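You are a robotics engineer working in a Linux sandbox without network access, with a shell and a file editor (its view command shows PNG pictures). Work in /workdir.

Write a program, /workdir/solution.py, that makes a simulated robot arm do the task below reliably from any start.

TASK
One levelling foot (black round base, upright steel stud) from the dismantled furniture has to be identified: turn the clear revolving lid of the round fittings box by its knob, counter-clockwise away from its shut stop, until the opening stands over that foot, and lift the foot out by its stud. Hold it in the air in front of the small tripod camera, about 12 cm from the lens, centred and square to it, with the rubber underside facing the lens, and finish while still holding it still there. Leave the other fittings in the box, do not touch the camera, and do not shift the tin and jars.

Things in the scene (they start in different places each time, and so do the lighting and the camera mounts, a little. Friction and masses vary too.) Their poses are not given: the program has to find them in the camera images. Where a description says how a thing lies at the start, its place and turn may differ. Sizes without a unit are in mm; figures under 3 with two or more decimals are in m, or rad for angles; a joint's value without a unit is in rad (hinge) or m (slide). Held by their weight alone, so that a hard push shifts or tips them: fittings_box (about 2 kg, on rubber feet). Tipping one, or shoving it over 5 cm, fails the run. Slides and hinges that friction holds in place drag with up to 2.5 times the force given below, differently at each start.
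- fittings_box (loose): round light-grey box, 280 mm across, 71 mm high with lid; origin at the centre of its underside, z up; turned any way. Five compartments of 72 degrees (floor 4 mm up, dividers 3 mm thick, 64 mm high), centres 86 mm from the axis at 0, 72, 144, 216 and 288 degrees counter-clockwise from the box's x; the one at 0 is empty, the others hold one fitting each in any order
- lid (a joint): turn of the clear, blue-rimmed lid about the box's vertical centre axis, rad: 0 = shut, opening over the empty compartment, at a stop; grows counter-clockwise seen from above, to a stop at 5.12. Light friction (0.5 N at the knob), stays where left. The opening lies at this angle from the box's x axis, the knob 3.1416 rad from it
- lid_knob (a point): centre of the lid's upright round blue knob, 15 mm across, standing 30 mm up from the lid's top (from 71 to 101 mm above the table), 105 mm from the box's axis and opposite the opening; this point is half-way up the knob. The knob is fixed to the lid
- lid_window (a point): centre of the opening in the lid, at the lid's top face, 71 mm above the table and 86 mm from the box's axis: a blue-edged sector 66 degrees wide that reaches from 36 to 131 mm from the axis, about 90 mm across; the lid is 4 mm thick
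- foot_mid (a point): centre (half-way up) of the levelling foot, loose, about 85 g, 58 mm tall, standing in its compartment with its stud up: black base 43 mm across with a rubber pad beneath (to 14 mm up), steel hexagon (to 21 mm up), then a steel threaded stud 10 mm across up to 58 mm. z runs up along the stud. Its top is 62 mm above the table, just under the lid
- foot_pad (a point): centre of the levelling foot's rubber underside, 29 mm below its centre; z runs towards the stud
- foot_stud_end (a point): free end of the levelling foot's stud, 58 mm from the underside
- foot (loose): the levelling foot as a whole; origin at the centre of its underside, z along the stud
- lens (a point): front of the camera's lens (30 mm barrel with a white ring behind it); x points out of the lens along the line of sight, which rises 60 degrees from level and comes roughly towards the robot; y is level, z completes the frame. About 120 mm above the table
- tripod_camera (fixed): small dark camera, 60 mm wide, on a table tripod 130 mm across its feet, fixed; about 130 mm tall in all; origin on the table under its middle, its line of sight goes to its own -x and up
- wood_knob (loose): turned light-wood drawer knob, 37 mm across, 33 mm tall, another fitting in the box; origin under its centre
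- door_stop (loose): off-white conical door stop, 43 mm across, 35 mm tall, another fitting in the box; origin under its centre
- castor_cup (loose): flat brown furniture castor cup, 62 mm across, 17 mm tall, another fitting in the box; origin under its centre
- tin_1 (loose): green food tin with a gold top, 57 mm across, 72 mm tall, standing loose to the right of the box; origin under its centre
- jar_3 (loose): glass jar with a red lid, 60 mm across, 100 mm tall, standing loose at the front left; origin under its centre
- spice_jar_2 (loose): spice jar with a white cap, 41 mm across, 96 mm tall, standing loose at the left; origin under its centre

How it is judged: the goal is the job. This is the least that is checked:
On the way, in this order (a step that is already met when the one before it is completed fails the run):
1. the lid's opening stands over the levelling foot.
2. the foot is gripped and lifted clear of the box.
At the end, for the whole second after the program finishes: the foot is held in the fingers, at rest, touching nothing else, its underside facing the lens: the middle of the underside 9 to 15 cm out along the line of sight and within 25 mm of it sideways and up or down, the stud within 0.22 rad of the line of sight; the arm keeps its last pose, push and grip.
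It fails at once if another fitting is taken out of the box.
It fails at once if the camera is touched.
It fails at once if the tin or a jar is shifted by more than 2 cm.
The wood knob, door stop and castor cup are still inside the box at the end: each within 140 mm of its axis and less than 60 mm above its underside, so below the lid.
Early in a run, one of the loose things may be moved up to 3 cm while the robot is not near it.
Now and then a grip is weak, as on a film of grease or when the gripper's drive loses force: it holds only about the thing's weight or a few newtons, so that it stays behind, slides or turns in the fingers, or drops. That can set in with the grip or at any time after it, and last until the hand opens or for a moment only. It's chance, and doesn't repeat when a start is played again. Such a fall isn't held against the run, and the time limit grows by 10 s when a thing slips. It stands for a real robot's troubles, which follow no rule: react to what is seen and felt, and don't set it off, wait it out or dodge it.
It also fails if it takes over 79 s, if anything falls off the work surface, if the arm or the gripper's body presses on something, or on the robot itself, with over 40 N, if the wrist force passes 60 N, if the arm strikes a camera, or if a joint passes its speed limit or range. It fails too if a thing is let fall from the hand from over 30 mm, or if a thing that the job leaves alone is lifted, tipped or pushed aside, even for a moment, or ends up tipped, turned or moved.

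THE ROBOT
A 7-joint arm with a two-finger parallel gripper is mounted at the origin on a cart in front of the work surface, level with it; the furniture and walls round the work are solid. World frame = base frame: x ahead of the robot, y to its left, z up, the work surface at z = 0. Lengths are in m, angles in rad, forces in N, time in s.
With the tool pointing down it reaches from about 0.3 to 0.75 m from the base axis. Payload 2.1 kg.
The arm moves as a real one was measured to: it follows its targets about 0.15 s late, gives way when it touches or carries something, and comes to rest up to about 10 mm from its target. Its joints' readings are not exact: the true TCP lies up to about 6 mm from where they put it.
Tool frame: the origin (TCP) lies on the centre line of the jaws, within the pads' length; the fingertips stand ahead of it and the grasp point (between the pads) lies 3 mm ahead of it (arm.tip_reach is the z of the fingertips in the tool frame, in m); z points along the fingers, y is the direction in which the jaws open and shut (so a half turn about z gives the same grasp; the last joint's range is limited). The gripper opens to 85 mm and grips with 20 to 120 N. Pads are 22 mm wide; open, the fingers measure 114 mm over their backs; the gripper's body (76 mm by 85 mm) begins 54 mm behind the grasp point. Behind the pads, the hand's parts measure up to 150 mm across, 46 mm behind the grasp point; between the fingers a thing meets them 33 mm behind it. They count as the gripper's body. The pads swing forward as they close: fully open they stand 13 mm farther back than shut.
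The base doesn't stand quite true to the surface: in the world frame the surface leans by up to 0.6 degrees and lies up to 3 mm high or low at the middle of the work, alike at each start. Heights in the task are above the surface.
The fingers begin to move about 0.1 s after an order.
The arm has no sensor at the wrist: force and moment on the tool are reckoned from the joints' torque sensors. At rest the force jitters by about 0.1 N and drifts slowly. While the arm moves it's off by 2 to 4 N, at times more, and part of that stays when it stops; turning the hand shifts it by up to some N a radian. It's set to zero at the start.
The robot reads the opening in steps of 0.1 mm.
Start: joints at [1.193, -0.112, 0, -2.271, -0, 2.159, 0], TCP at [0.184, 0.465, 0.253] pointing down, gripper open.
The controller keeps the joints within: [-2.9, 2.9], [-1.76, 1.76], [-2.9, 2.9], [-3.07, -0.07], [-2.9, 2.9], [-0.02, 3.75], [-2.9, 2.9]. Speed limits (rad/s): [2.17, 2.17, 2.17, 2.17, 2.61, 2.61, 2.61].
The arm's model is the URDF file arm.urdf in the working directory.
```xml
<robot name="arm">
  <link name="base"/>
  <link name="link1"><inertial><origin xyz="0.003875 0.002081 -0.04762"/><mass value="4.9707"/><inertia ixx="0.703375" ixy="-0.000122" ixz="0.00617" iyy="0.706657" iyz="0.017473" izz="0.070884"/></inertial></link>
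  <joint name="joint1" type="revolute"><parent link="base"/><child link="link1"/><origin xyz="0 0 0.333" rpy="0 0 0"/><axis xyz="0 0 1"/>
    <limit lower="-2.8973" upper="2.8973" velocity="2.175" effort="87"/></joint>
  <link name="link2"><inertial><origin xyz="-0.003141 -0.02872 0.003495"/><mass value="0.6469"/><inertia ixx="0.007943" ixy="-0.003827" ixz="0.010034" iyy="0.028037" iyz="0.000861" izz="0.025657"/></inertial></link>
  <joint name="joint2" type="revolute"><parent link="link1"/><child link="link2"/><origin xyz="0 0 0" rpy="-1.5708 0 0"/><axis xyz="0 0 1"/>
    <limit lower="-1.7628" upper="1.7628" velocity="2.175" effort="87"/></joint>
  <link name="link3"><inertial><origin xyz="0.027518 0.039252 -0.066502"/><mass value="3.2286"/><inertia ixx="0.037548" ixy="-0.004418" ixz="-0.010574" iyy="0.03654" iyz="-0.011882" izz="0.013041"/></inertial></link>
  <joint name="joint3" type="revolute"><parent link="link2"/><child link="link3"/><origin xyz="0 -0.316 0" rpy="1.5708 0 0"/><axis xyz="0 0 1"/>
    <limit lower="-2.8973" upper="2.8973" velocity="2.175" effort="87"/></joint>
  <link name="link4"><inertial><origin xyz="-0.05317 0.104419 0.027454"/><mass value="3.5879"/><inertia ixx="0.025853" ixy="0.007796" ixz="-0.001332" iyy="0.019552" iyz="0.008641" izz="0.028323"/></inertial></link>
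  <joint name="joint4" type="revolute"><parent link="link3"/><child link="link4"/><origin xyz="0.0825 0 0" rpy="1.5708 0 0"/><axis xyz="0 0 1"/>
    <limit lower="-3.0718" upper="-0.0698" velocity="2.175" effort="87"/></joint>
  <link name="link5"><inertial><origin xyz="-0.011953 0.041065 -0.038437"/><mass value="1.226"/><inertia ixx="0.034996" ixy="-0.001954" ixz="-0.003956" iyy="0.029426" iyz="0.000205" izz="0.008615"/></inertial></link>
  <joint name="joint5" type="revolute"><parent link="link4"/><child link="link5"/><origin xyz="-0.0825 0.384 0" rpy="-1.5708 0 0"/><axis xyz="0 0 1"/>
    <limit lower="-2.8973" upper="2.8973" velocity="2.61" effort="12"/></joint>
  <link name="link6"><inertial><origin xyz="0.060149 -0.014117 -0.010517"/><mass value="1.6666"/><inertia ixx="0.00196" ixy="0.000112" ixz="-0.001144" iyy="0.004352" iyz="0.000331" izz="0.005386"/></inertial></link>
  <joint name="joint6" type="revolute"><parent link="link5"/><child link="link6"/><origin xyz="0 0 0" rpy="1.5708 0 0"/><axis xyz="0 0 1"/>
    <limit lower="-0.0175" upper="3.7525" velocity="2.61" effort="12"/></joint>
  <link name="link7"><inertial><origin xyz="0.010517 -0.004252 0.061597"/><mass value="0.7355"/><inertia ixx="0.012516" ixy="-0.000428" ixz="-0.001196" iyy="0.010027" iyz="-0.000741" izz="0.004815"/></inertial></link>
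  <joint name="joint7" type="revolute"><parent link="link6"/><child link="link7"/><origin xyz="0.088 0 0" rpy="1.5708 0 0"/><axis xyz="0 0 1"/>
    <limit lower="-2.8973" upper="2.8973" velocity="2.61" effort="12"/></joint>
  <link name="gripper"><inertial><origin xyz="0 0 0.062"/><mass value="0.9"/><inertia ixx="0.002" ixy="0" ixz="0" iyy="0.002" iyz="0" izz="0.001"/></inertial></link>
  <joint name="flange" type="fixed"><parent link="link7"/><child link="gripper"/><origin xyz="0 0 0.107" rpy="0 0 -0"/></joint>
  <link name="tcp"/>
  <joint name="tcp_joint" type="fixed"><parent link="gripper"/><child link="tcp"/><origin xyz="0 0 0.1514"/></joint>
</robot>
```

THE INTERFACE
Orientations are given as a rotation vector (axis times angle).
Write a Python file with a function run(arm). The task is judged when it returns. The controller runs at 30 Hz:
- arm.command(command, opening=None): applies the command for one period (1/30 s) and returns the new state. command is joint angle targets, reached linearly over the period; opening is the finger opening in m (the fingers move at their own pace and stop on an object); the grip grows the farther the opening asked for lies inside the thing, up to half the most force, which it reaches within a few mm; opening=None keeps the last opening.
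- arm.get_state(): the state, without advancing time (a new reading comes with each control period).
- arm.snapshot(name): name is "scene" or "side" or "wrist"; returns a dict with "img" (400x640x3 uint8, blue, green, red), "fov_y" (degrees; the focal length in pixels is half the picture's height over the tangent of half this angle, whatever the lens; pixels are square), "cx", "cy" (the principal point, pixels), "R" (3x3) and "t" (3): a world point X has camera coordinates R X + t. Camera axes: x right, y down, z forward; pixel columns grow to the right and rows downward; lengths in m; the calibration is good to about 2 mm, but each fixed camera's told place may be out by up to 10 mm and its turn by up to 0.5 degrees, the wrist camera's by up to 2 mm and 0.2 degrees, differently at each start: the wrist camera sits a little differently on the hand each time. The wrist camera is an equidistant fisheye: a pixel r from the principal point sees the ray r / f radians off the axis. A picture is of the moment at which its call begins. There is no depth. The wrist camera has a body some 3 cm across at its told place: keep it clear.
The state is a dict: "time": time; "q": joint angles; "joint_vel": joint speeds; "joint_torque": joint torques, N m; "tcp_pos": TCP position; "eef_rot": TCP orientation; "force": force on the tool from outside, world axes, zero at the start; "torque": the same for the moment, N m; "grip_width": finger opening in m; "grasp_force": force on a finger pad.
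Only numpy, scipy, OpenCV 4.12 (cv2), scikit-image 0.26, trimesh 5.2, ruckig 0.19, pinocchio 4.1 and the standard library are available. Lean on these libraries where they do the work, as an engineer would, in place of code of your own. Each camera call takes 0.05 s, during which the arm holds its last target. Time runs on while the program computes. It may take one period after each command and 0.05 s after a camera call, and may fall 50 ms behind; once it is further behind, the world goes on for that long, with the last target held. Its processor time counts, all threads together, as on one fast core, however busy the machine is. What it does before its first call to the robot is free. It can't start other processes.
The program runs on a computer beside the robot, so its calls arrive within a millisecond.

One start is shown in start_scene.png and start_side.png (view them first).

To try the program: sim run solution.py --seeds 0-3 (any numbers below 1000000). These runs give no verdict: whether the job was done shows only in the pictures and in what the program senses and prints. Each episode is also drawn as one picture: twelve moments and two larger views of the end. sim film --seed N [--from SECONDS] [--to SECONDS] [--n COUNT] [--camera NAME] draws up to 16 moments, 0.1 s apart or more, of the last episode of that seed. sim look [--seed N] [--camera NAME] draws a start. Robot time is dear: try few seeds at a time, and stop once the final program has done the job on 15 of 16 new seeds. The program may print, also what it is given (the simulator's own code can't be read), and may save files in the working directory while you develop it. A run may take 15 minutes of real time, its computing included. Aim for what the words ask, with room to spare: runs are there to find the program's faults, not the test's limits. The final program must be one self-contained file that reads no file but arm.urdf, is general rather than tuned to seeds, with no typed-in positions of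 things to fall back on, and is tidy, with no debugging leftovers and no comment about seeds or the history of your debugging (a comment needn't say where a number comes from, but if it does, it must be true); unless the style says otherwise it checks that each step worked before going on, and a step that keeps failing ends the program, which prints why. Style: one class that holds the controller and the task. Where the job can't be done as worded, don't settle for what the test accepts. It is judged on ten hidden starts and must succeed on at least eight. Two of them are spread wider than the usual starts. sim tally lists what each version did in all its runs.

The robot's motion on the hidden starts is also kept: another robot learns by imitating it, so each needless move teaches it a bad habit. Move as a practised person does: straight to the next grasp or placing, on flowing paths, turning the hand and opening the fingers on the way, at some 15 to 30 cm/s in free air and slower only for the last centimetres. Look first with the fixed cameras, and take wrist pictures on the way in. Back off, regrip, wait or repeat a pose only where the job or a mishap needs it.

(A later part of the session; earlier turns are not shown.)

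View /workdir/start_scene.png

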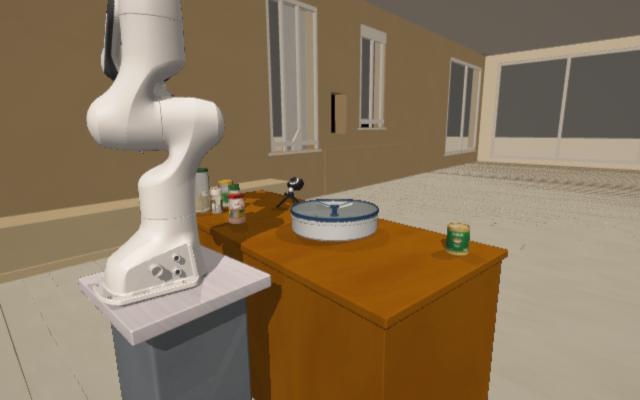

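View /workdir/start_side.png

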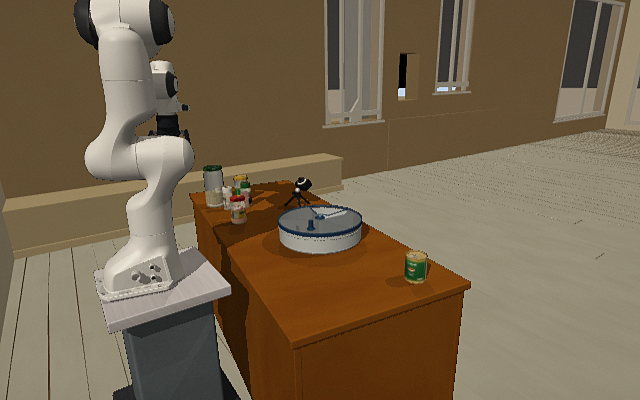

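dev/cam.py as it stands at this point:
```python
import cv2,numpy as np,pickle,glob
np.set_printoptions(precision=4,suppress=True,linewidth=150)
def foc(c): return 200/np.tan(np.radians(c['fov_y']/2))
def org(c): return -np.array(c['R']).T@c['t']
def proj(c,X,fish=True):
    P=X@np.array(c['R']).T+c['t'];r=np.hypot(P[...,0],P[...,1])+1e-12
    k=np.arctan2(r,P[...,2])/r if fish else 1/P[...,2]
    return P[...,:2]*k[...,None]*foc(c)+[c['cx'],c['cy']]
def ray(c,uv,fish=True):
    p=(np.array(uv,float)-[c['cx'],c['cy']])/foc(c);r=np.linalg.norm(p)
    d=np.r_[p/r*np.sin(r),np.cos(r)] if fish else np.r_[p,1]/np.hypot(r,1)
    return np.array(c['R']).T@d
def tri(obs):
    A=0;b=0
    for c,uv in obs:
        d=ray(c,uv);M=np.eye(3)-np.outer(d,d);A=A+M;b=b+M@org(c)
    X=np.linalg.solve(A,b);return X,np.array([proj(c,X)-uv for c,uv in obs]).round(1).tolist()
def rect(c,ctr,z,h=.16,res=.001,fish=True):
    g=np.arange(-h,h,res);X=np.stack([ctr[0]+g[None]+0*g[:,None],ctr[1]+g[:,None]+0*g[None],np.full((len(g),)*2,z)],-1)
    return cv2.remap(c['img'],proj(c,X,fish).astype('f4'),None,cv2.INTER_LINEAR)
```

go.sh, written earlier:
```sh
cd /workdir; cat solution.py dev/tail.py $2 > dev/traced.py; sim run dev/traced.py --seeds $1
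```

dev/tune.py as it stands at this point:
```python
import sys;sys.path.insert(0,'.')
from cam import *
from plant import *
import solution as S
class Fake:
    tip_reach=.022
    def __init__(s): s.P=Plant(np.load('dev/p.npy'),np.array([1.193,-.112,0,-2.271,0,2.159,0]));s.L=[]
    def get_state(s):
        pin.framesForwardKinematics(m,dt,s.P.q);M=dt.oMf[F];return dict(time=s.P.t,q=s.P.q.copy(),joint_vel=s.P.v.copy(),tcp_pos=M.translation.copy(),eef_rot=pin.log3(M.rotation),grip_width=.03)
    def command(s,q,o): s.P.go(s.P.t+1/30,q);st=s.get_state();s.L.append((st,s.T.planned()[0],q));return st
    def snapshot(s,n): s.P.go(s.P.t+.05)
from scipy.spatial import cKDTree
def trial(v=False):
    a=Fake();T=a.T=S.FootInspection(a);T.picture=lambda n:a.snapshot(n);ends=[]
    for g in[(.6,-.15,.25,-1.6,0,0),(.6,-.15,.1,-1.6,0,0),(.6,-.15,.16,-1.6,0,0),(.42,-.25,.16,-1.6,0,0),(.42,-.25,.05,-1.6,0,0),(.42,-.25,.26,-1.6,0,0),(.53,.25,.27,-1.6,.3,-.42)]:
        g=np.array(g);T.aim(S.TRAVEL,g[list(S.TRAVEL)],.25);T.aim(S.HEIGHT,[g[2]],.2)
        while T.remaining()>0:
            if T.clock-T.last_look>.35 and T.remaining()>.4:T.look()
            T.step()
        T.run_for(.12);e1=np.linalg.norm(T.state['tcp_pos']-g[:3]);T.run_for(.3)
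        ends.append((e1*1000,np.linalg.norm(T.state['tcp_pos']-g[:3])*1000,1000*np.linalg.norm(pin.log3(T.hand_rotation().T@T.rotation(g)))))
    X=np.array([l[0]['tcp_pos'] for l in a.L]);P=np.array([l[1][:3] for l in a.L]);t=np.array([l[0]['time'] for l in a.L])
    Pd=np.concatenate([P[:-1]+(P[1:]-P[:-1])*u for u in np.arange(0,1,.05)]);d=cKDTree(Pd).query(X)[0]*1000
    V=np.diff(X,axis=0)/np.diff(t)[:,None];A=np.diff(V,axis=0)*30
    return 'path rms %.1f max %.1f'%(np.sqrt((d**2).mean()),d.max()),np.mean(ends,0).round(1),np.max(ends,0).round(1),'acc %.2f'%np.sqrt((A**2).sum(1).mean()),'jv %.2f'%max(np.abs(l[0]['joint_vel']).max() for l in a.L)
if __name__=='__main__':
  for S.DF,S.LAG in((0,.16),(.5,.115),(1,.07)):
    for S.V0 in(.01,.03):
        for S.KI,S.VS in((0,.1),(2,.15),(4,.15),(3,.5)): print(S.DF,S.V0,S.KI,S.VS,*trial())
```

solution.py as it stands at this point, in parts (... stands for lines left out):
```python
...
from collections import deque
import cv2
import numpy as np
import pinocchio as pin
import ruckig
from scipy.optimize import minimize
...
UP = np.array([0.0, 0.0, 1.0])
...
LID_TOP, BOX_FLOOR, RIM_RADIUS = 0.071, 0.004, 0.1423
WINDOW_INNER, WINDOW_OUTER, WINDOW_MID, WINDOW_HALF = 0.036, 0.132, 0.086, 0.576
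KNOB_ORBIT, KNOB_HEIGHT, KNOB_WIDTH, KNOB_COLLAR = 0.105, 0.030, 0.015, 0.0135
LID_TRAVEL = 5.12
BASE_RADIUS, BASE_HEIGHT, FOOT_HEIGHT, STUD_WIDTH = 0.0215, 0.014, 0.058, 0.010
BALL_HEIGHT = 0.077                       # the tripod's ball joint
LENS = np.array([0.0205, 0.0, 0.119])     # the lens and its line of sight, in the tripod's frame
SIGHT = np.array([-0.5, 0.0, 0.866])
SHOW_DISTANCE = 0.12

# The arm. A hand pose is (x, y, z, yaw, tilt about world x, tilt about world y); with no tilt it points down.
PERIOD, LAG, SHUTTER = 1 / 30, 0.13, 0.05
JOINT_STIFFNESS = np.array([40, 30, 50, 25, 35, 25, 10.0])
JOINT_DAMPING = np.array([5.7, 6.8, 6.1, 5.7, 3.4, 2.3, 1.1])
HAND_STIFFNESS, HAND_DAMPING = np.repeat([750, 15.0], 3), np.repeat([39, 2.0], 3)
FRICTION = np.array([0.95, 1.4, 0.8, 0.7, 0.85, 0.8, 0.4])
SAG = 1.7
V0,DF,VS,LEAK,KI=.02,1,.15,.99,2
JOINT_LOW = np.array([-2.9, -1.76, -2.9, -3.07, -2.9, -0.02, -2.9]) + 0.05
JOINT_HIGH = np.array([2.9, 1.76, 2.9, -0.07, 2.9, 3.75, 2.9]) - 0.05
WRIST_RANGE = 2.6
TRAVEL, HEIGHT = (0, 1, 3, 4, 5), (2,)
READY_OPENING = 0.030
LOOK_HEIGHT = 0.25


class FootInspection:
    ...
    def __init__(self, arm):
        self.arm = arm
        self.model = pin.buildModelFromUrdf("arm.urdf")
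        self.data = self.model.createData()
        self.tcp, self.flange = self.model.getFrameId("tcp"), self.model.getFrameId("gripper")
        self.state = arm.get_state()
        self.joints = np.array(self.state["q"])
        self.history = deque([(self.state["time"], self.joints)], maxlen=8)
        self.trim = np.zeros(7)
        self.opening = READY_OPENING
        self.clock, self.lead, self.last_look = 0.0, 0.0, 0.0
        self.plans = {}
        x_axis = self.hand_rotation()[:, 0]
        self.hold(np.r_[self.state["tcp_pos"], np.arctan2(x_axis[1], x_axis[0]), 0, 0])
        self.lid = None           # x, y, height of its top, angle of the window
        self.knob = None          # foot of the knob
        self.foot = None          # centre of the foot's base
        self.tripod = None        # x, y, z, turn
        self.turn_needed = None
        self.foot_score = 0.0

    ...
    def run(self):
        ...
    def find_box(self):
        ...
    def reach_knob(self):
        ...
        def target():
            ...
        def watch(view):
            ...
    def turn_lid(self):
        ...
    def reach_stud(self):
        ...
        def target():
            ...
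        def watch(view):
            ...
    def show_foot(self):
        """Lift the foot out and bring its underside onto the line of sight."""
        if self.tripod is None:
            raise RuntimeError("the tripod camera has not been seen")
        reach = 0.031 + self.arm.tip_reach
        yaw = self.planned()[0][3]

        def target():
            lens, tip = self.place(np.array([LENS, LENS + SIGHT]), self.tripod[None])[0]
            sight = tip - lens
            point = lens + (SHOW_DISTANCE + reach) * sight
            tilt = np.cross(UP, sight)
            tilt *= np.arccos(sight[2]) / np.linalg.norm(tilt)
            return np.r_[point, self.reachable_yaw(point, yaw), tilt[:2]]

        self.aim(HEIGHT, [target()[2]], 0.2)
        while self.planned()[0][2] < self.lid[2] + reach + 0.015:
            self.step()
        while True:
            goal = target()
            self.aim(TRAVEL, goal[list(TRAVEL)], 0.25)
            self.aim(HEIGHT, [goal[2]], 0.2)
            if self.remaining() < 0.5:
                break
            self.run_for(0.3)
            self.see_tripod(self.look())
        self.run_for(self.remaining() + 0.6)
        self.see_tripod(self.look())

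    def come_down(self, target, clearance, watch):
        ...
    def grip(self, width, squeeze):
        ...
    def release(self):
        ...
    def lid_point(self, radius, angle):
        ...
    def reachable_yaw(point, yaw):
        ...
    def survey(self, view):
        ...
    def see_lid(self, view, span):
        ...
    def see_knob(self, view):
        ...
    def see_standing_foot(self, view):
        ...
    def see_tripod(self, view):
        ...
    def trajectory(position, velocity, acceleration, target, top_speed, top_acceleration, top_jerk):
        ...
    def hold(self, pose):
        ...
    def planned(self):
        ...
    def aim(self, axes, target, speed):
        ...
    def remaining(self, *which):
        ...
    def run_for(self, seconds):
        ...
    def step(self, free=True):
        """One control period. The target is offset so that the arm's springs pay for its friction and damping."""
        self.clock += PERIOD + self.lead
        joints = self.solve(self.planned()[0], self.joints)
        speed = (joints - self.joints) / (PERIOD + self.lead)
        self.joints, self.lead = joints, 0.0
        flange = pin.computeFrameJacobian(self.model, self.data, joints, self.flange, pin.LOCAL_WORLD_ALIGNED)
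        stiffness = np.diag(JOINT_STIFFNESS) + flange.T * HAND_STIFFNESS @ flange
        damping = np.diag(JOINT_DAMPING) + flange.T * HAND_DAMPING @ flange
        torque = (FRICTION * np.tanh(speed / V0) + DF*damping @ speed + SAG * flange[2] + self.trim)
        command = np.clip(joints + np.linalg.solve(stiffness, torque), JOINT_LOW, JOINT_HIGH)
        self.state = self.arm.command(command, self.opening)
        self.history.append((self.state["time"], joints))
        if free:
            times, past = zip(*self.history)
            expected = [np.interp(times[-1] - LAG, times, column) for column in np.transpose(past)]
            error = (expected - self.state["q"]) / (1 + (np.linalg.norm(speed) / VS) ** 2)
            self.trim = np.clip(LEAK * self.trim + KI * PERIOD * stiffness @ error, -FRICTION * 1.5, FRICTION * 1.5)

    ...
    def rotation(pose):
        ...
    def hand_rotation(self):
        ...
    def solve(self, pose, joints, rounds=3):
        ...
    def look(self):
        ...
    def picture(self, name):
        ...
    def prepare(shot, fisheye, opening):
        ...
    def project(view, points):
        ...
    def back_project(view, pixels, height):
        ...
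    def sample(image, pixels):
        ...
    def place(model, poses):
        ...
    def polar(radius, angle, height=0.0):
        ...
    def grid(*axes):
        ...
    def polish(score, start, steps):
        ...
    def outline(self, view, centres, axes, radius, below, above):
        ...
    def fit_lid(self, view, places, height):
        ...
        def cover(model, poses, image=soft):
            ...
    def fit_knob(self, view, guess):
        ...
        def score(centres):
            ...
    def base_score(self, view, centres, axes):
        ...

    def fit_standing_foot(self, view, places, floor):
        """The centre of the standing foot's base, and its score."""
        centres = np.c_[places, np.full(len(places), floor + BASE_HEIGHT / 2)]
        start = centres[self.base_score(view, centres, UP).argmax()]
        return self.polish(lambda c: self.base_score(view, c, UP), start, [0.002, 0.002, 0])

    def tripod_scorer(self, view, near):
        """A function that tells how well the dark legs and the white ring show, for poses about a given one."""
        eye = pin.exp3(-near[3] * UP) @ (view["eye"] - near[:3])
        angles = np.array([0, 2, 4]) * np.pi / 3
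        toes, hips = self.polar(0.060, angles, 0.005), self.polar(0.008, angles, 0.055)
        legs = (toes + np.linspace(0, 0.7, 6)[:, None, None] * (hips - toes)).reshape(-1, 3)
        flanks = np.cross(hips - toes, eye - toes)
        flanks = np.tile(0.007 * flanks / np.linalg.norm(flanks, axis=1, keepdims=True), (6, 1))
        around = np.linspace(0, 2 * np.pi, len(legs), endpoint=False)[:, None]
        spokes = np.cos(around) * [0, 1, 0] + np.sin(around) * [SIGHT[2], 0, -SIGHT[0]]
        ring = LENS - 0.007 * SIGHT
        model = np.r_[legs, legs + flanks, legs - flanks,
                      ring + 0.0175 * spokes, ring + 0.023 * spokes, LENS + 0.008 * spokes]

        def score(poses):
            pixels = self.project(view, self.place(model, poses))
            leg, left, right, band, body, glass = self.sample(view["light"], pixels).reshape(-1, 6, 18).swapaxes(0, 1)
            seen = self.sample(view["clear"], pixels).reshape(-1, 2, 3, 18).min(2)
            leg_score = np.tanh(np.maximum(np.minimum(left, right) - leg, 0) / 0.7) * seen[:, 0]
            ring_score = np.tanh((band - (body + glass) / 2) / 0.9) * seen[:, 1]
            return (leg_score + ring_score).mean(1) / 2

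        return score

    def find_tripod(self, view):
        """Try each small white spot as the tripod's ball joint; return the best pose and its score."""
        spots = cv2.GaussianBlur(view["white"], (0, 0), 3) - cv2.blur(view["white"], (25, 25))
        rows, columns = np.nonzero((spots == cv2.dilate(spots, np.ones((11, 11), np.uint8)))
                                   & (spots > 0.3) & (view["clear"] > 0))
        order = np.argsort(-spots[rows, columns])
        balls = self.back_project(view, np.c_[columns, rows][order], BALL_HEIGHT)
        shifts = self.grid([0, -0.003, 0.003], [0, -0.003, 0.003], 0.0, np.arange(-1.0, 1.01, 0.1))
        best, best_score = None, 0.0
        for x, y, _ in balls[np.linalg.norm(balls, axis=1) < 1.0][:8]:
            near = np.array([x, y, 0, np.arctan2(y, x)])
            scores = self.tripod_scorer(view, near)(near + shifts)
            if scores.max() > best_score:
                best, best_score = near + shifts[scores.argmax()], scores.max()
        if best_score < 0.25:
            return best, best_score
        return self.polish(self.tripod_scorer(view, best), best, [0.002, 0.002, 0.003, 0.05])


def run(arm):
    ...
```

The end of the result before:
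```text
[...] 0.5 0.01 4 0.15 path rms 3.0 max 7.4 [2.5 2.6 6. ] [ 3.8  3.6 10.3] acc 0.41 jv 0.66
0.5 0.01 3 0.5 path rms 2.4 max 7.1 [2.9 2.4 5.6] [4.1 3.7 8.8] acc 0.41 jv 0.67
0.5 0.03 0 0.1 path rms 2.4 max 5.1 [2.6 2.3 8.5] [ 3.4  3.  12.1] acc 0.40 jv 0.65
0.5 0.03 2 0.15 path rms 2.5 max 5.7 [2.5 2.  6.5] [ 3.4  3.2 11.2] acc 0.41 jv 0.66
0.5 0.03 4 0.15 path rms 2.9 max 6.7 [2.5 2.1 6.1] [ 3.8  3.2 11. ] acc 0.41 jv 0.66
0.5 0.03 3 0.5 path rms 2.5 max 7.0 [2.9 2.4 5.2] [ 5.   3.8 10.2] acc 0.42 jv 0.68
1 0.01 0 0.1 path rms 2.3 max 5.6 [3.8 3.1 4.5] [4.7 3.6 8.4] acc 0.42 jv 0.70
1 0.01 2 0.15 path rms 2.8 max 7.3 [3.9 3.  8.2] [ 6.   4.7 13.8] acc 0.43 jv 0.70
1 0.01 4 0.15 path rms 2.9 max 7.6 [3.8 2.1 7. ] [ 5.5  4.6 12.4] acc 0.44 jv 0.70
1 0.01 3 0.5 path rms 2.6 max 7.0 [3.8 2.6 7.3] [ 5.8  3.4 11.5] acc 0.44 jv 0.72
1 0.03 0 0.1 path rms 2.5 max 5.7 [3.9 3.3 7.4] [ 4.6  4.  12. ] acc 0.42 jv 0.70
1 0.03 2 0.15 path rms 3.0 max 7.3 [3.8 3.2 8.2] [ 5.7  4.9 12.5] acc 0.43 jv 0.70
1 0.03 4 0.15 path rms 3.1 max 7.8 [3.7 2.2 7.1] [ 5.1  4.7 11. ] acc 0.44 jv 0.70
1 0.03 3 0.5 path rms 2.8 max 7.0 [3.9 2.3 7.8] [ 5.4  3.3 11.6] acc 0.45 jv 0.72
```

```bash
cd /workdir; python - <<'E'
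s=open('solution.py').read()
s=s.replace('''        self.joints, self.lead = joints, 0.0
''','''        acceleration = (speed - self.speed) / (PERIOD + self.lead)
        self.joints, self.speed, self.lead = joints, speed, 0.0
        inertia = pin.crba(self.model, self.data, joints)
''').replace("DF*damping @ speed +","DF*damping @ speed + MF*inertia @ acceleration +").replace("self.trim = np.zeros(7)","self.speed, self.trim = np.zeros(7), np.zeros(7)").replace("V0,DF,","MF=1\nV0,DF,")
open('solution.py','w').write(s)
s=open('dev/tune.py').read()
s=s[:s.index("if __name__")]+'''if __name__=='__main__':
  for S.DF,S.LAG,S.MF in((.25,.14,.3),(.5,.115,.3),(.5,.115,.6),(.75,.09,.6),(.75,.09,1),(1,.07,1.2)):
    for S.V0 in(.01,):
        for S.KI,S.VS in((0,.1),(2,.05),(4,.05)): print(S.DF,S.MF,S.KI,S.VS,*trial())
'''
open('dev/tune.py','w').write(s)
E
OMP_NUM_THREADS=1 python dev/tune.py
```

```text
0.25 0.3 0 0.1 path rms 2.5 max 5.3 [1.7 1.5 6. ] [ 2.6  2.  10. ] acc 0.38 jv 0.63
0.25 0.3 2 0.05 path rms 2.7 max 6.2 [1.9 1.4 5.2] [ 2.7  1.7 10.7] acc 0.38 jv 0.63
0.25 0.3 4 0.05 path rms 2.7 max 6.8 [1.8 1.5 5.8] [ 2.7  1.9 14.1] acc 0.39 jv 0.63
0.5 0.3 0 0.1 path rms 1.9 max 4.0 [1.9 1.7 5.1] [2.6 2.3 7.7] acc 0.39 jv 0.64
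0.5 0.3 2 0.05 path rms 2.1 max 5.0 [2.2 1.6 4. ] [3.1 2.  7.7] acc 0.39 jv 0.64
0.5 0.3 4 0.05 path rms 2.4 max 6.0 [2.3 1.8 4.9] [3.6 2.8 9. ] acc 0.39 jv 0.64
0.5 0.6 0 0.1 path rms 1.7 max 3.9 [1.2 1.1 5.2] [2.  1.7 8.3] acc 0.38 jv 0.63
0.5 0.6 2 0.05 path rms 1.9 max 3.9 [1.4 1.1 4.4] [1.8 1.5 9. ] acc 0.38 jv 0.63
0.5 0.6 4 0.05 path rms 2.0 max 4.4 [1.5 1.1 5.3] [ 2.3  2.2 13.6] acc 0.38 jv 0.63
0.75 0.6 0 0.1 path rms 1.3 max 2.6 [1.5 1.4 5. ] [1.9 1.8 7.1] acc 0.39 jv 0.65
0.75 0.6 2 0.05 path rms 1.5 max 3.7 [1.7 1.5 3.8] [2.4 2.  5.8] acc 0.38 jv 0.65
0.75 0.6 4 0.05 path rms 1.9 max 4.7 [2.  1.6 4.3] [3.2 2.5 7.9] acc 0.39 jv 0.65
0.75 1 0 0.1 path rms 1.1 max 2.4 [0.8 0.8 5.2] [1.2 1.1 7.5] acc 0.37 jv 0.64
0.75 1 2 0.05 path rms 1.1 max 2.4 [0.7 0.8 4. ] [1.1 1.1 6.4] acc 0.38 jv 0.64
0.75 1 4 0.05 path rms 1.3 max 2.8 [1.1 1.1 4.6] [1.5 1.6 9.8] acc 0.38 jv 0.64
1 1.2 0 0.1 path rms 0.8 max 1.8 [0.9 0.8 5.2] [1.3 1.2 8.6] acc 0.38 jv 0.66
1 1.2 2 0.05 path rms 0.7 max 1.6 [0.8 0.8 3.9] [1.2 1.1 6.2] acc 0.39 jv 0.66
1 1.2 4 0.05 path rms 0.9 max 2.1 [1.1 1.  4.1] [1.6 1.6 6.8] acc 0.39 jv 0.66
```

```bash
cd /workdir; python - <<'E'
s=open('solution.py').read()
s=s.replace("MF=1\nV0,DF,VS,LEAK,KI=.02,1,.15,.99,2\n","").replace("V0","0.01").replace("DF*","").replace("MF*","").replace("/ VS","/ 0.05").replace("LEAK","0.99").replace("KI *","2 *").replace("1 / 30, 0.13,","1 / 30, 0.075,")
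s=s.replace("[0.002, 0.002, 0.003, 0.05]","[0.002, 0.002, 0, 0.05]")
s=s.replace('''    def tripod_scorer(''','''    def fit_held_foot(self, view):
        rotation, origin = self.hand_rotation(), self.state["tcp_pos"]

        def score(p):
            centres = np.c_[p[:, 0], p[:, 2], p[:, 1]]
            axes = [0, 0, 0.008] - centres * [1, 0, 1]
            axes /= np.linalg.norm(axes, axis=1, keepdims=True)
            return self.base_score(view, origin + centres @ rotation.T, axes @ rotation.T)

        poses = self.grid(np.arange(-0.04, 0.021, 0.002), np.arange(0.025, 0.075, 0.003), 0.0)
        return self.polish(score, poses[score(poses).argmax()], [0.001, 0.002, 0.001])

    def tripod_scorer(''')
s=s.replace("            self.see_tripod(self.look())\n        self.run_for(self.remaining() + 0.6)\n        self.see_tripod(self.look())","            v=self.look();self.see_tripod(v);self.fit_held_foot(v)\n        self.run_for(self.remaining() + 0.3)\n        v=self.look();self.see_tripod(v);self.fit_held_foot(v)")
open('solution.py','w').write(s)
E
cat > dev/ev.py <<'E'
import sys;sys.path.insert(0,'.')
from cam import *
import solution as S
T=S.FootInspection.__new__(S.FootInspection);im=[]
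for f in sorted(glob.glob('data/run*'))[-int(sys.argv[1]):]:
    L,W,log=pickle.load(open(f,'rb'))
    P=T.grid(np.arange(.2,.85,.01),np.arange(-.65,.65,.01))
    a,b=[T.fit_lid(T.prepare(W[i][3],False,0),P,.071)[0] for i in(0,-2)]
    sh=[l for l in L if l[0]=='show_foot']
    h=[o for t,i,tag,n,o in log if n=='fit_held_foot']
    print(f,'T %.1f'%L[-1][3]['time'],'box moved',((b-a)[:2]*1000).round(),'turn %.2f'%((b-a)[3]%6.283),'min grip %.0f'%min([l[3]['grasp_force'] for l in sh]+[99]),'held',[((o[0]*1000).round().tolist(),round(float(o[1]),2)) for o in h[:1]+h[-1:]])
    w=W[-3][3]['img'];s=W[-2][3]['img']
    im.append(np.hstack([cv2.putText(w[60:340,170:500].copy(),f[-8:-4],(3,15),0,.5,(0,255,0)),cv2.resize(s[110:280,220:420],(300,280))]))
im+=[im[0]*0]*(-len(im)%3);cv2.imwrite('m.png',np.vstack([np.hstack(im[i:i+3]) for i in range(0,len(im),3)]))
E
sh dev/go.sh 1-8 | grep -v -e release -e drawn; python dev/ev.py 8
```

View /workdir/m.png

```text
seed 1: ran (13.85 s, 0.05 s of it while the program computed)
  peaks (forces smoothed over 0.04 s; joint_speed as a share of its limit): {'wrist_N': 5.24, 'joint_speed': 0.44}
  printed:
    0.00 reach_knob [0.1843 0.4643 0.2531] w 0.08536 F [0. 0. 0.] g 0 q7 -0.00
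    3.82 grip [ 0.6482 -0.0247  0.1022] w 0.03003 F [-0.8  1.6 -1.1] g 0 q7 -0.66
    4.08 turn_lid [ 0.6475 -0.0242  0.1019] w 0.01375 F [-2.5  1.9 -1. ] g 33 q7 -0.65
    5.88 reach_stud [0.6262 0.0937 0.102 ] w 0.013640000000000001 F [-0.1  1.3  2.9] g 33 q7 -1.59
    8.42 grip [ 0.4919 -0.0407  0.0552] w 0.03003 F [1.5 2.4 1.1] g 0 q7 -1.87
    8.72 show_foot [ 0.4923 -0.0405  0.0555] w 0.00803 F [0.9 2.3 0.8] g 58 q7 -1.87
    Done: the foot is held in front of the lens.
    12.35 data/run_1799217463211189266.pkl w 0.00803 err [-0.0022 -0.0018 -0.001 ]
seed 2: ran (15.84 s, 0.06 s of it while the program computed)
  peaks (forces smoothed over 0.04 s; joint_speed as a share of its limit): {'wrist_N': 7.07, 'joint_speed': 0.73}
  printed:
    0.00 reach_knob [0.1843 0.4643 0.2531] w 0.08536 F [0. 0. 0.] g 0 q7 0.00
    4.66 grip [ 0.5742 -0.2481  0.1008] w 0.03003 F [0.7 0.  2.2] g 0 q7 -0.19
    4.92 turn_lid [ 0.5741 -0.2483  0.1007] w 0.01375 F [0.4 0.6 2.8] g 33 q7 -0.18
    7.42 reach_stud [ 0.3823 -0.2032  0.0993] w 0.013640000000000001 F [-4.   5.3  5.9] g 33 q7 -2.63
    10.03 grip [ 0.5379 -0.3155  0.056 ] w 0.03003 F [-0.3  0.2 -0.6] g 0 q7 -2.60
    10.32 show_foot [ 0.539  -0.3155  0.0567] w 0.00792 F [ 0.1 -0.6 -2.3] g 59 q7 -2.60
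    Done: the foot is held in front of the lens.
    14.34 data/run_1799217485694072307.pkl w 0.00792 err [-0.0003 -0.0002 -0.0019]
seed 3: ran (16.82 s)
  peaks (forces smoothed over 0.04 s; joint_speed as a share of its limit): {'wrist_N': 6.9, 'joint_speed': 0.63}
  printed:
    0.00 reach_knob [0.1843 0.4643 0.2531] w 0.08536 F [0. 0. 0.] g 0 q7 0.00
    4.70 grip [ 0.404  -0.2116  0.1018] w 0.03003 F [-1.9 -2.3  0.4] g 0 q7 0.80
    4.97 turn_lid [ 0.4043 -0.2111  0.1019] w 0.013640000000000001 F [-3.2 -1.3  1.1] g 31 q7 0.80
    8.30 reach_stud [ 0.5783 -0.1071  0.1034] w 0.013640000000000001 F [-0.8 -1.  -1.3] g 31 q7 -2.52
    10.83 grip [ 0.445  -0.2471  0.0548] w 0.03003 F [-0.8 -0.8 -1.7] g 0 q7 -2.61
    11.13 show_foot [ 0.4457 -0.2466  0.0551] w 0.00803 F [-0.5 -0.5 -2.8] g 59 q7 -2.61
    Done: the foot is held in front of the lens.
    15.32 data/run_1799217468175742167.pkl w 0.00803 err [ 0.0001 -0.0007 -0.0006]
seed 4: ran (14.42 s)
  peaks (forces smoothed over 0.04 s; joint_speed as a share of its limit): {'wrist_N': 3.35, 'joint_speed': 0.74}
  printed:
    0.00 reach_knob [0.1843 0.4643 0.2531] w 0.08536 F [0. 0. 0.] g 0 q7 -0.00
    4.15 grip [ 0.651  -0.0665  0.1013] w 0.03003 F [1.2 3.9 1.1] g 0 q7 -0.14
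    4.42 turn_lid [ 0.6512 -0.0662  0.1011] w 0.01375 F [0.6 4.1 1.8] g 33 q7 -0.13
    6.92 reach_stud [ 0.462  -0.1135  0.0994] w 0.01375 F [ 7.2  1.5 -0.7] g 33 q7 -2.63
    9.52 grip [ 0.6459 -0.141   0.0562] w 0.03003 F [ 3.3 -0.5  1.9] g 0 q7 -2.59
    9.82 show_foot [ 0.6463 -0.1407  0.0565] w 0.00803 F [ 4.4 -1.1  0.4] g 59 q7 -2.59
    Done: the foot is held in front of the lens.
    12.92 data/run_1799217468080299639.pkl w 0.00803 err [-0.0005 -0.0003 -0.0017]
seed 5: ran (15.73 s)
  peaks (forces smoothed over 0.04 s; joint_speed as a share of its limit): {'wrist_N': 6.65, 'joint_speed': 0.77}
  printed:
    0.00 reach_knob [0.1843 0.4643 0.2531] w 0.08536 F [0. 0. 0.] g 0 q7 -0.00
    4.00 grip [0.4705 0.0957 0.1056] w 0.03003 F [ 0.8 -6.   1.1] g 0 q7 2.37
    4.27 turn_lid [0.47   0.0983 0.1059] w 0.013640000000000001 F [-0.3 -4.3  0.7] g 29 q7 2.37
    8.33 reach_stud [0.6024 0.0658 0.1067] w 0.013640000000000001 F [ 0.4 -2.6  1.4] g 29 q7 -2.55
    10.87 grip [ 0.45   -0.0528  0.0537] w 0.03003 F [-0.3 -3.1  1.9] g 0 q7 -2.60
    11.17 show_foot [ 0.4504 -0.0524  0.0541] w 0.00803 F [ 0.2 -3.2  1. ] g 58 q7 -2.60
    Done: the foot is held in front of the lens.
    14.23 data/run_1799217494830551952.pkl w 0.00803 err [-0.     -0.     -0.0018]
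seed 6: ran (14.75 s)
  peaks (forces smoothed over 0.04 s; joint_speed as a share of its limit): {'wrist_N': 7.16, 'joint_speed': 0.76}
  printed:
    0.00 reach_knob [0.1843 0.4643 0.2531] w 0.08536 F [0. 0. 0.] g 0 q7 -0.00
    3.83 grip [ 0.4752 -0.0845  0.1009] w 0.03003 F [-0.2 -4.4  0. ] g 0 q7 0.17
    4.10 turn_lid [ 0.4753 -0.0845  0.101 ] w 0.013640000000000001 F [-0.5 -4.1  1.2] g 32 q7 0.18
    6.70 reach_stud [ 0.5732 -0.2596  0.1015] w 0.013640000000000001 F [-7.7 -1.4  0.8] g 32 q7 -2.58
    9.47 grip [ 0.533  -0.0797  0.0588] w 0.03003 F [-3.  -3.  -0.2] g 0 q7 -2.31
    9.77 show_foot [ 0.5332 -0.0794  0.059 ] w 0.00781 F [-2.9 -2.7 -0.9] g 59 q7 -2.31
    Done: the foot is held in front of the lens.
    13.25 data/run_1799217497187830458.pkl w 0.00781 err [-0.0002 -0.0008 -0.0012]
seed 7: ran (13.47 s)
  peaks (forces smoothed over 0.04 s; joint_speed as a share of its limit): {'wrist_N': 5.67, 'joint_speed': 0.67}
  printed:
    0.00 reach_knob [0.1843 0.4643 0.2531] w 0.08536 F [0. 0. 0.] g 0 q7 -0.00
    3.45 grip [0.5386 0.0509 0.1043] w 0.03003 F [ 0.7 -1.6  0.9] g 0 q7 -0.32
    3.72 turn_lid [0.5384 0.0524 0.1042] w 0.013640000000000001 F [-1.1 -1.9  0.7] g 30 q7 -0.30
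    5.52 reach_stud [ 0.459  -0.0397  0.1033] w 0.013640000000000001 F [-4.6  2.5  3.7] g 31 q7 -1.69
    8.35 grip [ 0.6508 -0.0641  0.0578] w 0.03003 F [-0.4 -1.4 -0.7] g 0 q7 -1.68
    8.65 show_foot [ 0.6508 -0.064   0.0579] w 0.00792 F [-2.2 -1.6  2.2] g 59 q7 -1.68
    Done: the foot is held in front of the lens.
    11.97 data/run_1799217498631894221.pkl w 0.00792 err [-0.0018 -0.0009 -0.0011]
seed 8: ran (14.87 s)
  peaks (forces smoothed over 0.04 s; joint_speed as a share of its limit): {'wrist_N': 2.9, 'joint_speed': 0.64}
  printed:
    0.00 reach_knob [0.1843 0.4643 0.2531] w 0.08536 F [0. 0. 0.] g 0 q7 0.00
    3.83 grip [ 0.5756 -0.092   0.101 ] w 0.03003 F [ 2.9  8.3 -0.1] g 0 q7 0.76
    4.10 turn_lid [ 0.5757 -0.0914  0.1006] w 0.01375 F [1.3 8.3 1.2] g 33 q7 0.76
    7.43 reach_stud [0.4824 0.0921 0.1003] w 0.013640000000000001 F [6.1 3.2 1.9] g 33 q7 -2.55
    10.00 grip [ 0.6172 -0.0529  0.0571] w 0.03003 F [5.  1.6 0.5] g 0 q7 -2.62
    10.30 show_foot [ 0.6177 -0.0522  0.0574] w 0.00792 F [ 5.3  1.2 -0.1] g 59 q7 -2.62
    Done: the foot is held in front of the lens.
    13.37 data/run_1799217525907125500.pkl w 0.00792 err [ 0.0004 -0.0004 -0.0015]
8 run
data/run_1799217463211189266.pkl T 12.3 box moved [1. 0.] turn 1.29 min grip 58 held [([5.0, 49.0, -0.0], 0.49), ([6.0, 53.0, -0.0], 0.51)]
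data/run_1799217468080299639.pkl T 12.9 box moved [-0.  1.] turn 2.46 min grip 59 held [([3.0, 50.0, -1.0], 0.52), ([-35.0, 27.0, 0.0], 0.47)]
data/run_1799217468175742167.pkl T 15.3 box moved [0. 0.] turn 3.68 min grip 59 held [([3.0, 50.0, -1.0], 0.53), ([-36.0, 31.0, 0.0], 0.43)]
data/run_1799217485694072307.pkl T 14.3 box moved [3. 4.] turn 2.49 min grip 59 held [([1.0, 42.0, -1.0], 0.5), ([-36.0, 46.0, -0.0], 0.43)]
data/run_1799217494830551952.pkl T 14.2 box moved [ -7. -11.] turn 4.81 min grip 58 held [([2.0, 44.0, -1.0], 0.5), ([-40.0, 31.0, -0.0], 0.64)]
data/run_1799217497187830458.pkl T 13.2 box moved [-1. -1.] turn 2.47 min grip 59 held [([2.0, 40.0, -1.0], 0.47), ([-33.0, 54.0, 0.0], 0.53)]
data/run_1799217498631894221.pkl T 12.0 box moved [-4. -4.] turn 1.23 min grip 58 held [([3.0, 46.0, -0.0], 0.52), ([6.0, 52.0, -0.0], 0.53)]
data/run_1799217525907125500.pkl T 13.4 box moved [-2. -1.] turn 3.79 min grip 59 held [([2.0, 52.0, -1.0], 0.53), ([-37.0, 38.0, -0.0], 0.55)]
```

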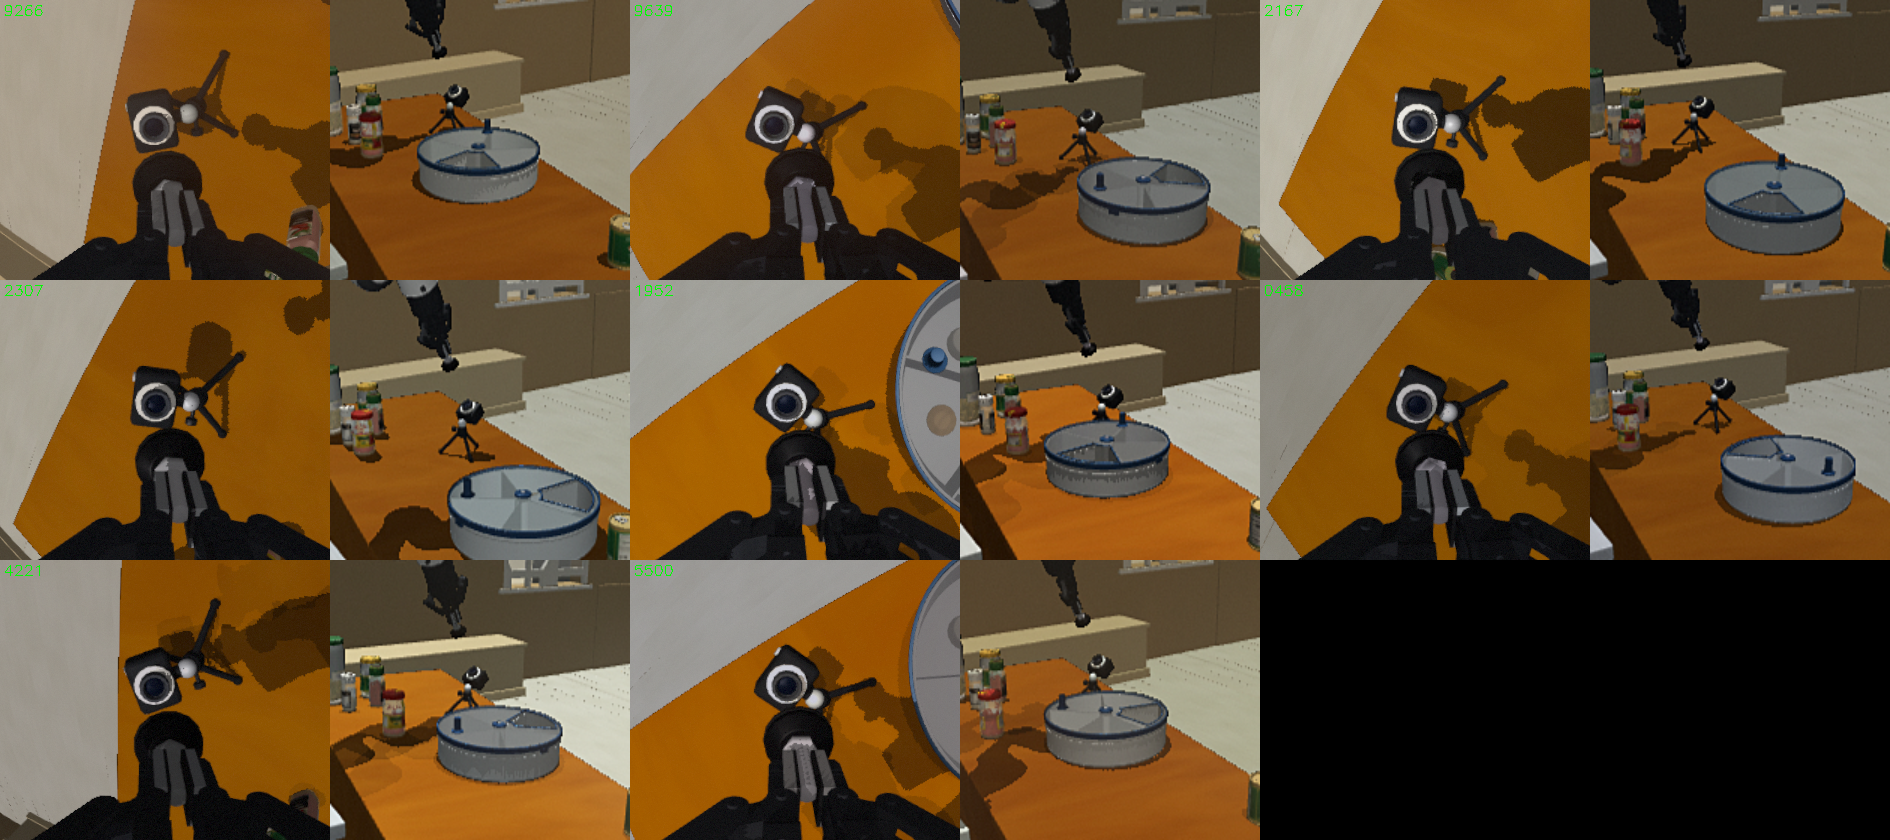

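```bash
cd /workdir; cat > dev/t9.py <<'E'
from cam import *
im=[];im2=[]
for f in sorted(glob.glob('data/run*'))[-8:]:
    L,W,log=pickle.load(open(f,'rb'))
    c=[(np.linalg.norm(org(W[i][3])[:2]-o[0][:2])-.15*o[2],i,o[0]) for t,i,tag,n,o in log if n=='fit_lid' and tag=='reach_knob' and o[2]>.55]
    _,i,l=min(c,key=lambda x:x[0]);r=rect(W[i][3],l,l[2]-.007,.15,.3/450)[:450,:450].copy()
    r=np.clip((r.astype('f4')-np.median(r[150:300,150:300]))*2.5+140,0,255).astype('u1')
    for k in range(5):
        d=np.array([np.cos(l[3]+.628+k*1.2566),np.sin(l[3]+.628+k*1.2566)])
        for q in(60,120,180):cv2.circle(r,tuple((225+q*d).astype(int).tolist()),2,(0,0,255),-1)
    im.append(r)
    i=[i for t,i,tag,n,o in log if n=='fit_standing_foot'][-1];j=[i for t,i,tag,n,o in log if n=='fit_held_foot'][1]
    im2.append(np.hstack([cv2.resize((255*(W[k][3]['img'][170:310,295:385]/255)**.6).astype('u1'),(225,350),interpolation=cv2.INTER_CUBIC) for k in(i,j)]))
cv2.imwrite('m.png',np.vstack([np.hstack(x) for x in(im[:4],im[4:],im2[:4],im2[4:])]))
E
python dev/t9.py
```

View /workdir/m.png

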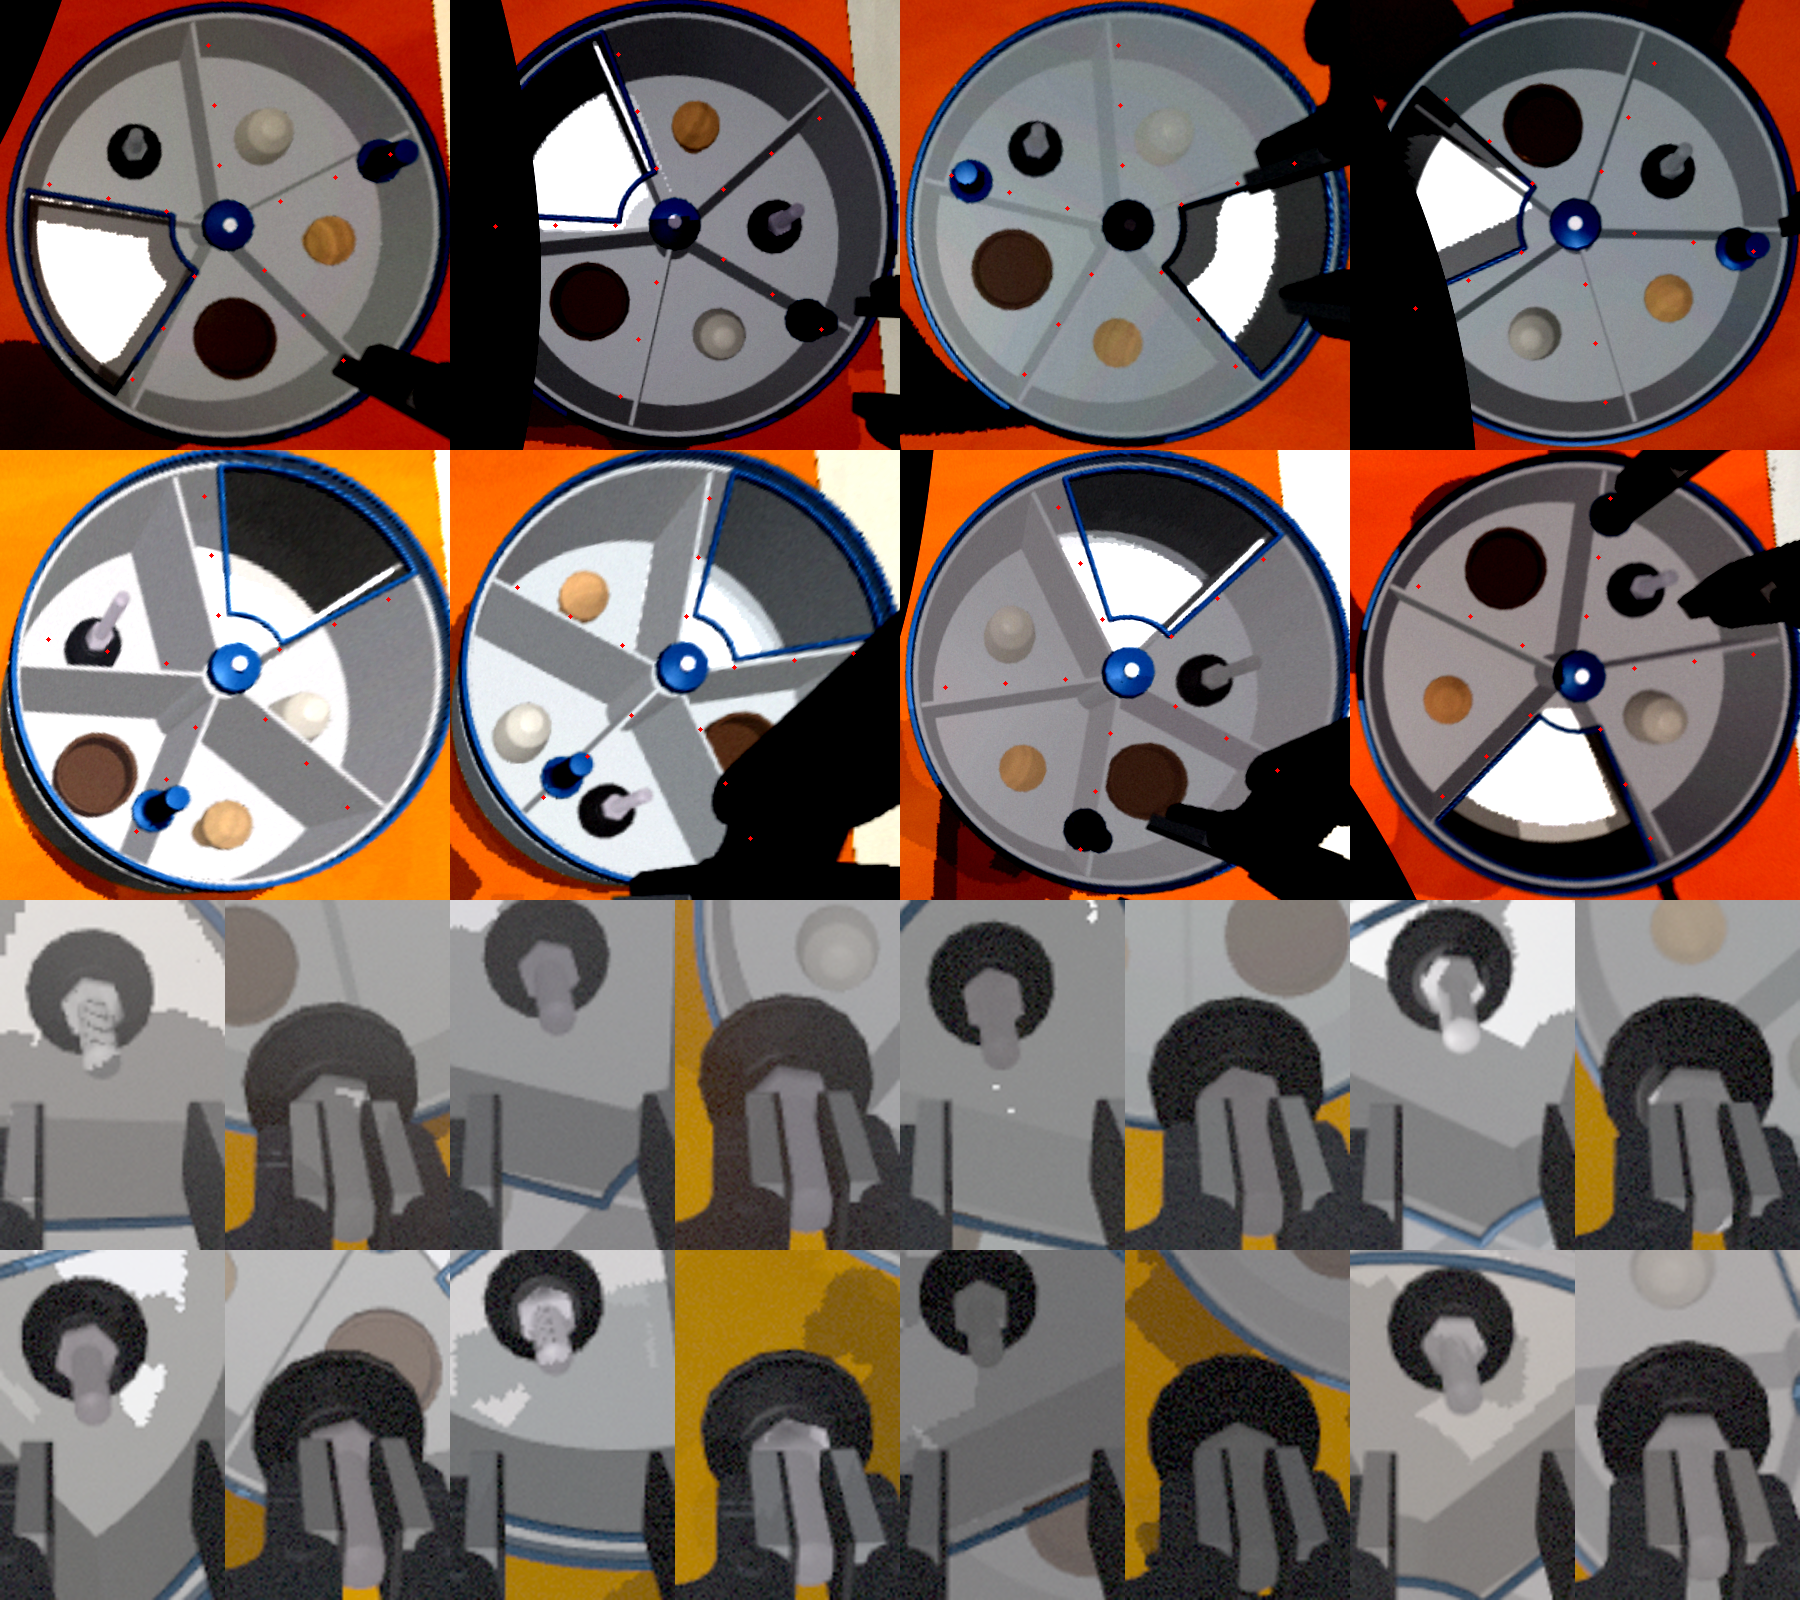

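```bash
cd /workdir; cat > dev/t10.py <<'E'
import sys;sys.path.insert(0,'.')
from cam import *
import solution as S, pinocchio as pin
T=S.FootInspection.__new__(S.FootInspection)
def sc(v,c,a,R,b,ab,k=1.5):
    i,o=T.outline(v,c,a,R,b,ab);m=(i+o)/2;i=m+(i-m)*.6;o=m+(o-m)*.6
    return (np.tanh(np.maximum(T.sample(v['light'],o)-T.sample(v['light'],i),0)/k)*T.sample(v['clear'],o)).mean(1)
for f in sorted(glob.glob('data/run*'))[-8:]:
    L,W,log=pickle.load(open(f,'rb'));out=[]
    for t,i,tag,n,o in log:
        if n=='fit_standing_foot' and o[1]>.85 and tag!='reach_knob':
            v=T.prepare(W[i][3],True,.03)
            p,s=T.polish(lambda p:sc(v,p[:,:3],S.UP,p[0,3],.006,p[0,4]),np.r_[o[0],.0215,0],[.001,.001,0,.0005,.002]);out.append((p[3:]*1000).round(1).tolist())
    print(out);out=[]
    for t,i,tag,n,o in log:
        if n=='fit_held_foot':
            s=W[i][2];v=T.prepare(W[i][3],True,.008);R=pin.exp3(s['eef_rot'])
            p,s=T.polish(lambda p:sc(v,p@R.T+s['tcp_pos'],-R[:,2],.0215,.006,0.0),np.r_[.002,0,.046],[.001,.001,.002]);out.append((p*1000).round().tolist())
    print('   ',out)
E
python dev/t10.py
```

```text
[[20.7, 2.0], [20.9, -0.4]]
    [[4.0, 0.0, 47.0], [3.0, 0.0, 47.0], [4.0, 0.0, 46.0], [2.0, 1.0, 45.0], [4.0, 0.0, 47.0], [4.0, 0.0, 47.0], [3.0, 0.0, 45.0]]
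[[20.6, -0.2], [20.6, 0.7], [20.7, 0.7]]
    [[3.0, -1.0, 50.0], [3.0, -1.0, 52.0], [3.0, -1.0, 52.0], [3.0, -2.0, 52.0], [2.0, -1.0, 50.0]]
[[20.4, 1.3]]
    [[3.0, -1.0, 50.0], [4.0, -1.0, 51.0], [4.0, -2.0, 51.0], [4.0, -1.0, 51.0], [4.0, -1.0, 51.0], [4.0, -2.0, 51.0], [4.0, -1.0, 50.0], [4.0, -2.0, 51.0]]
[[20.0, 2.9], [20.2, 1.5]]
    [[2.0, -1.0, 49.0], [4.0, -2.0, 53.0], [4.0, -2.0, 53.0], [4.0, -2.0, 53.0], [4.0, -2.0, 53.0], [3.0, -2.0, 50.0], [4.0, -2.0, 53.0], [3.0, -2.0, 50.0]]
[[20.6, -0.9]]
    [[3.0, -2.0, 48.0], [5.0, -2.0, 53.0], [5.0, -2.0, 53.0], [5.0, -2.0, 53.0], [3.0, -2.0, 48.0]]
[[20.2, 0.8]]
    [[5.0, -2.0, 53.0], [5.0, -2.0, 54.0], [5.0, -2.0, 53.0], [5.0, -2.0, 53.0], [6.0, -2.0, 55.0], [7.0, -2.0, 58.0]]
[[20.5, -0.4], [20.6, -0.3]]
    [[5.0, -1.0, 50.0], [6.0, -1.0, 52.0], [6.0, -1.0, 54.0], [6.0, -1.0, 52.0], [5.0, -1.0, 51.0], [6.0, -1.0, 51.0]]
[[19.9, 3.3]]
    [[2.0, -1.0, 51.0], [2.0, -1.0, 51.0], [2.0, -1.0, 50.0], [2.0, -1.0, 51.0], [3.0, -1.0, 53.0]]
```

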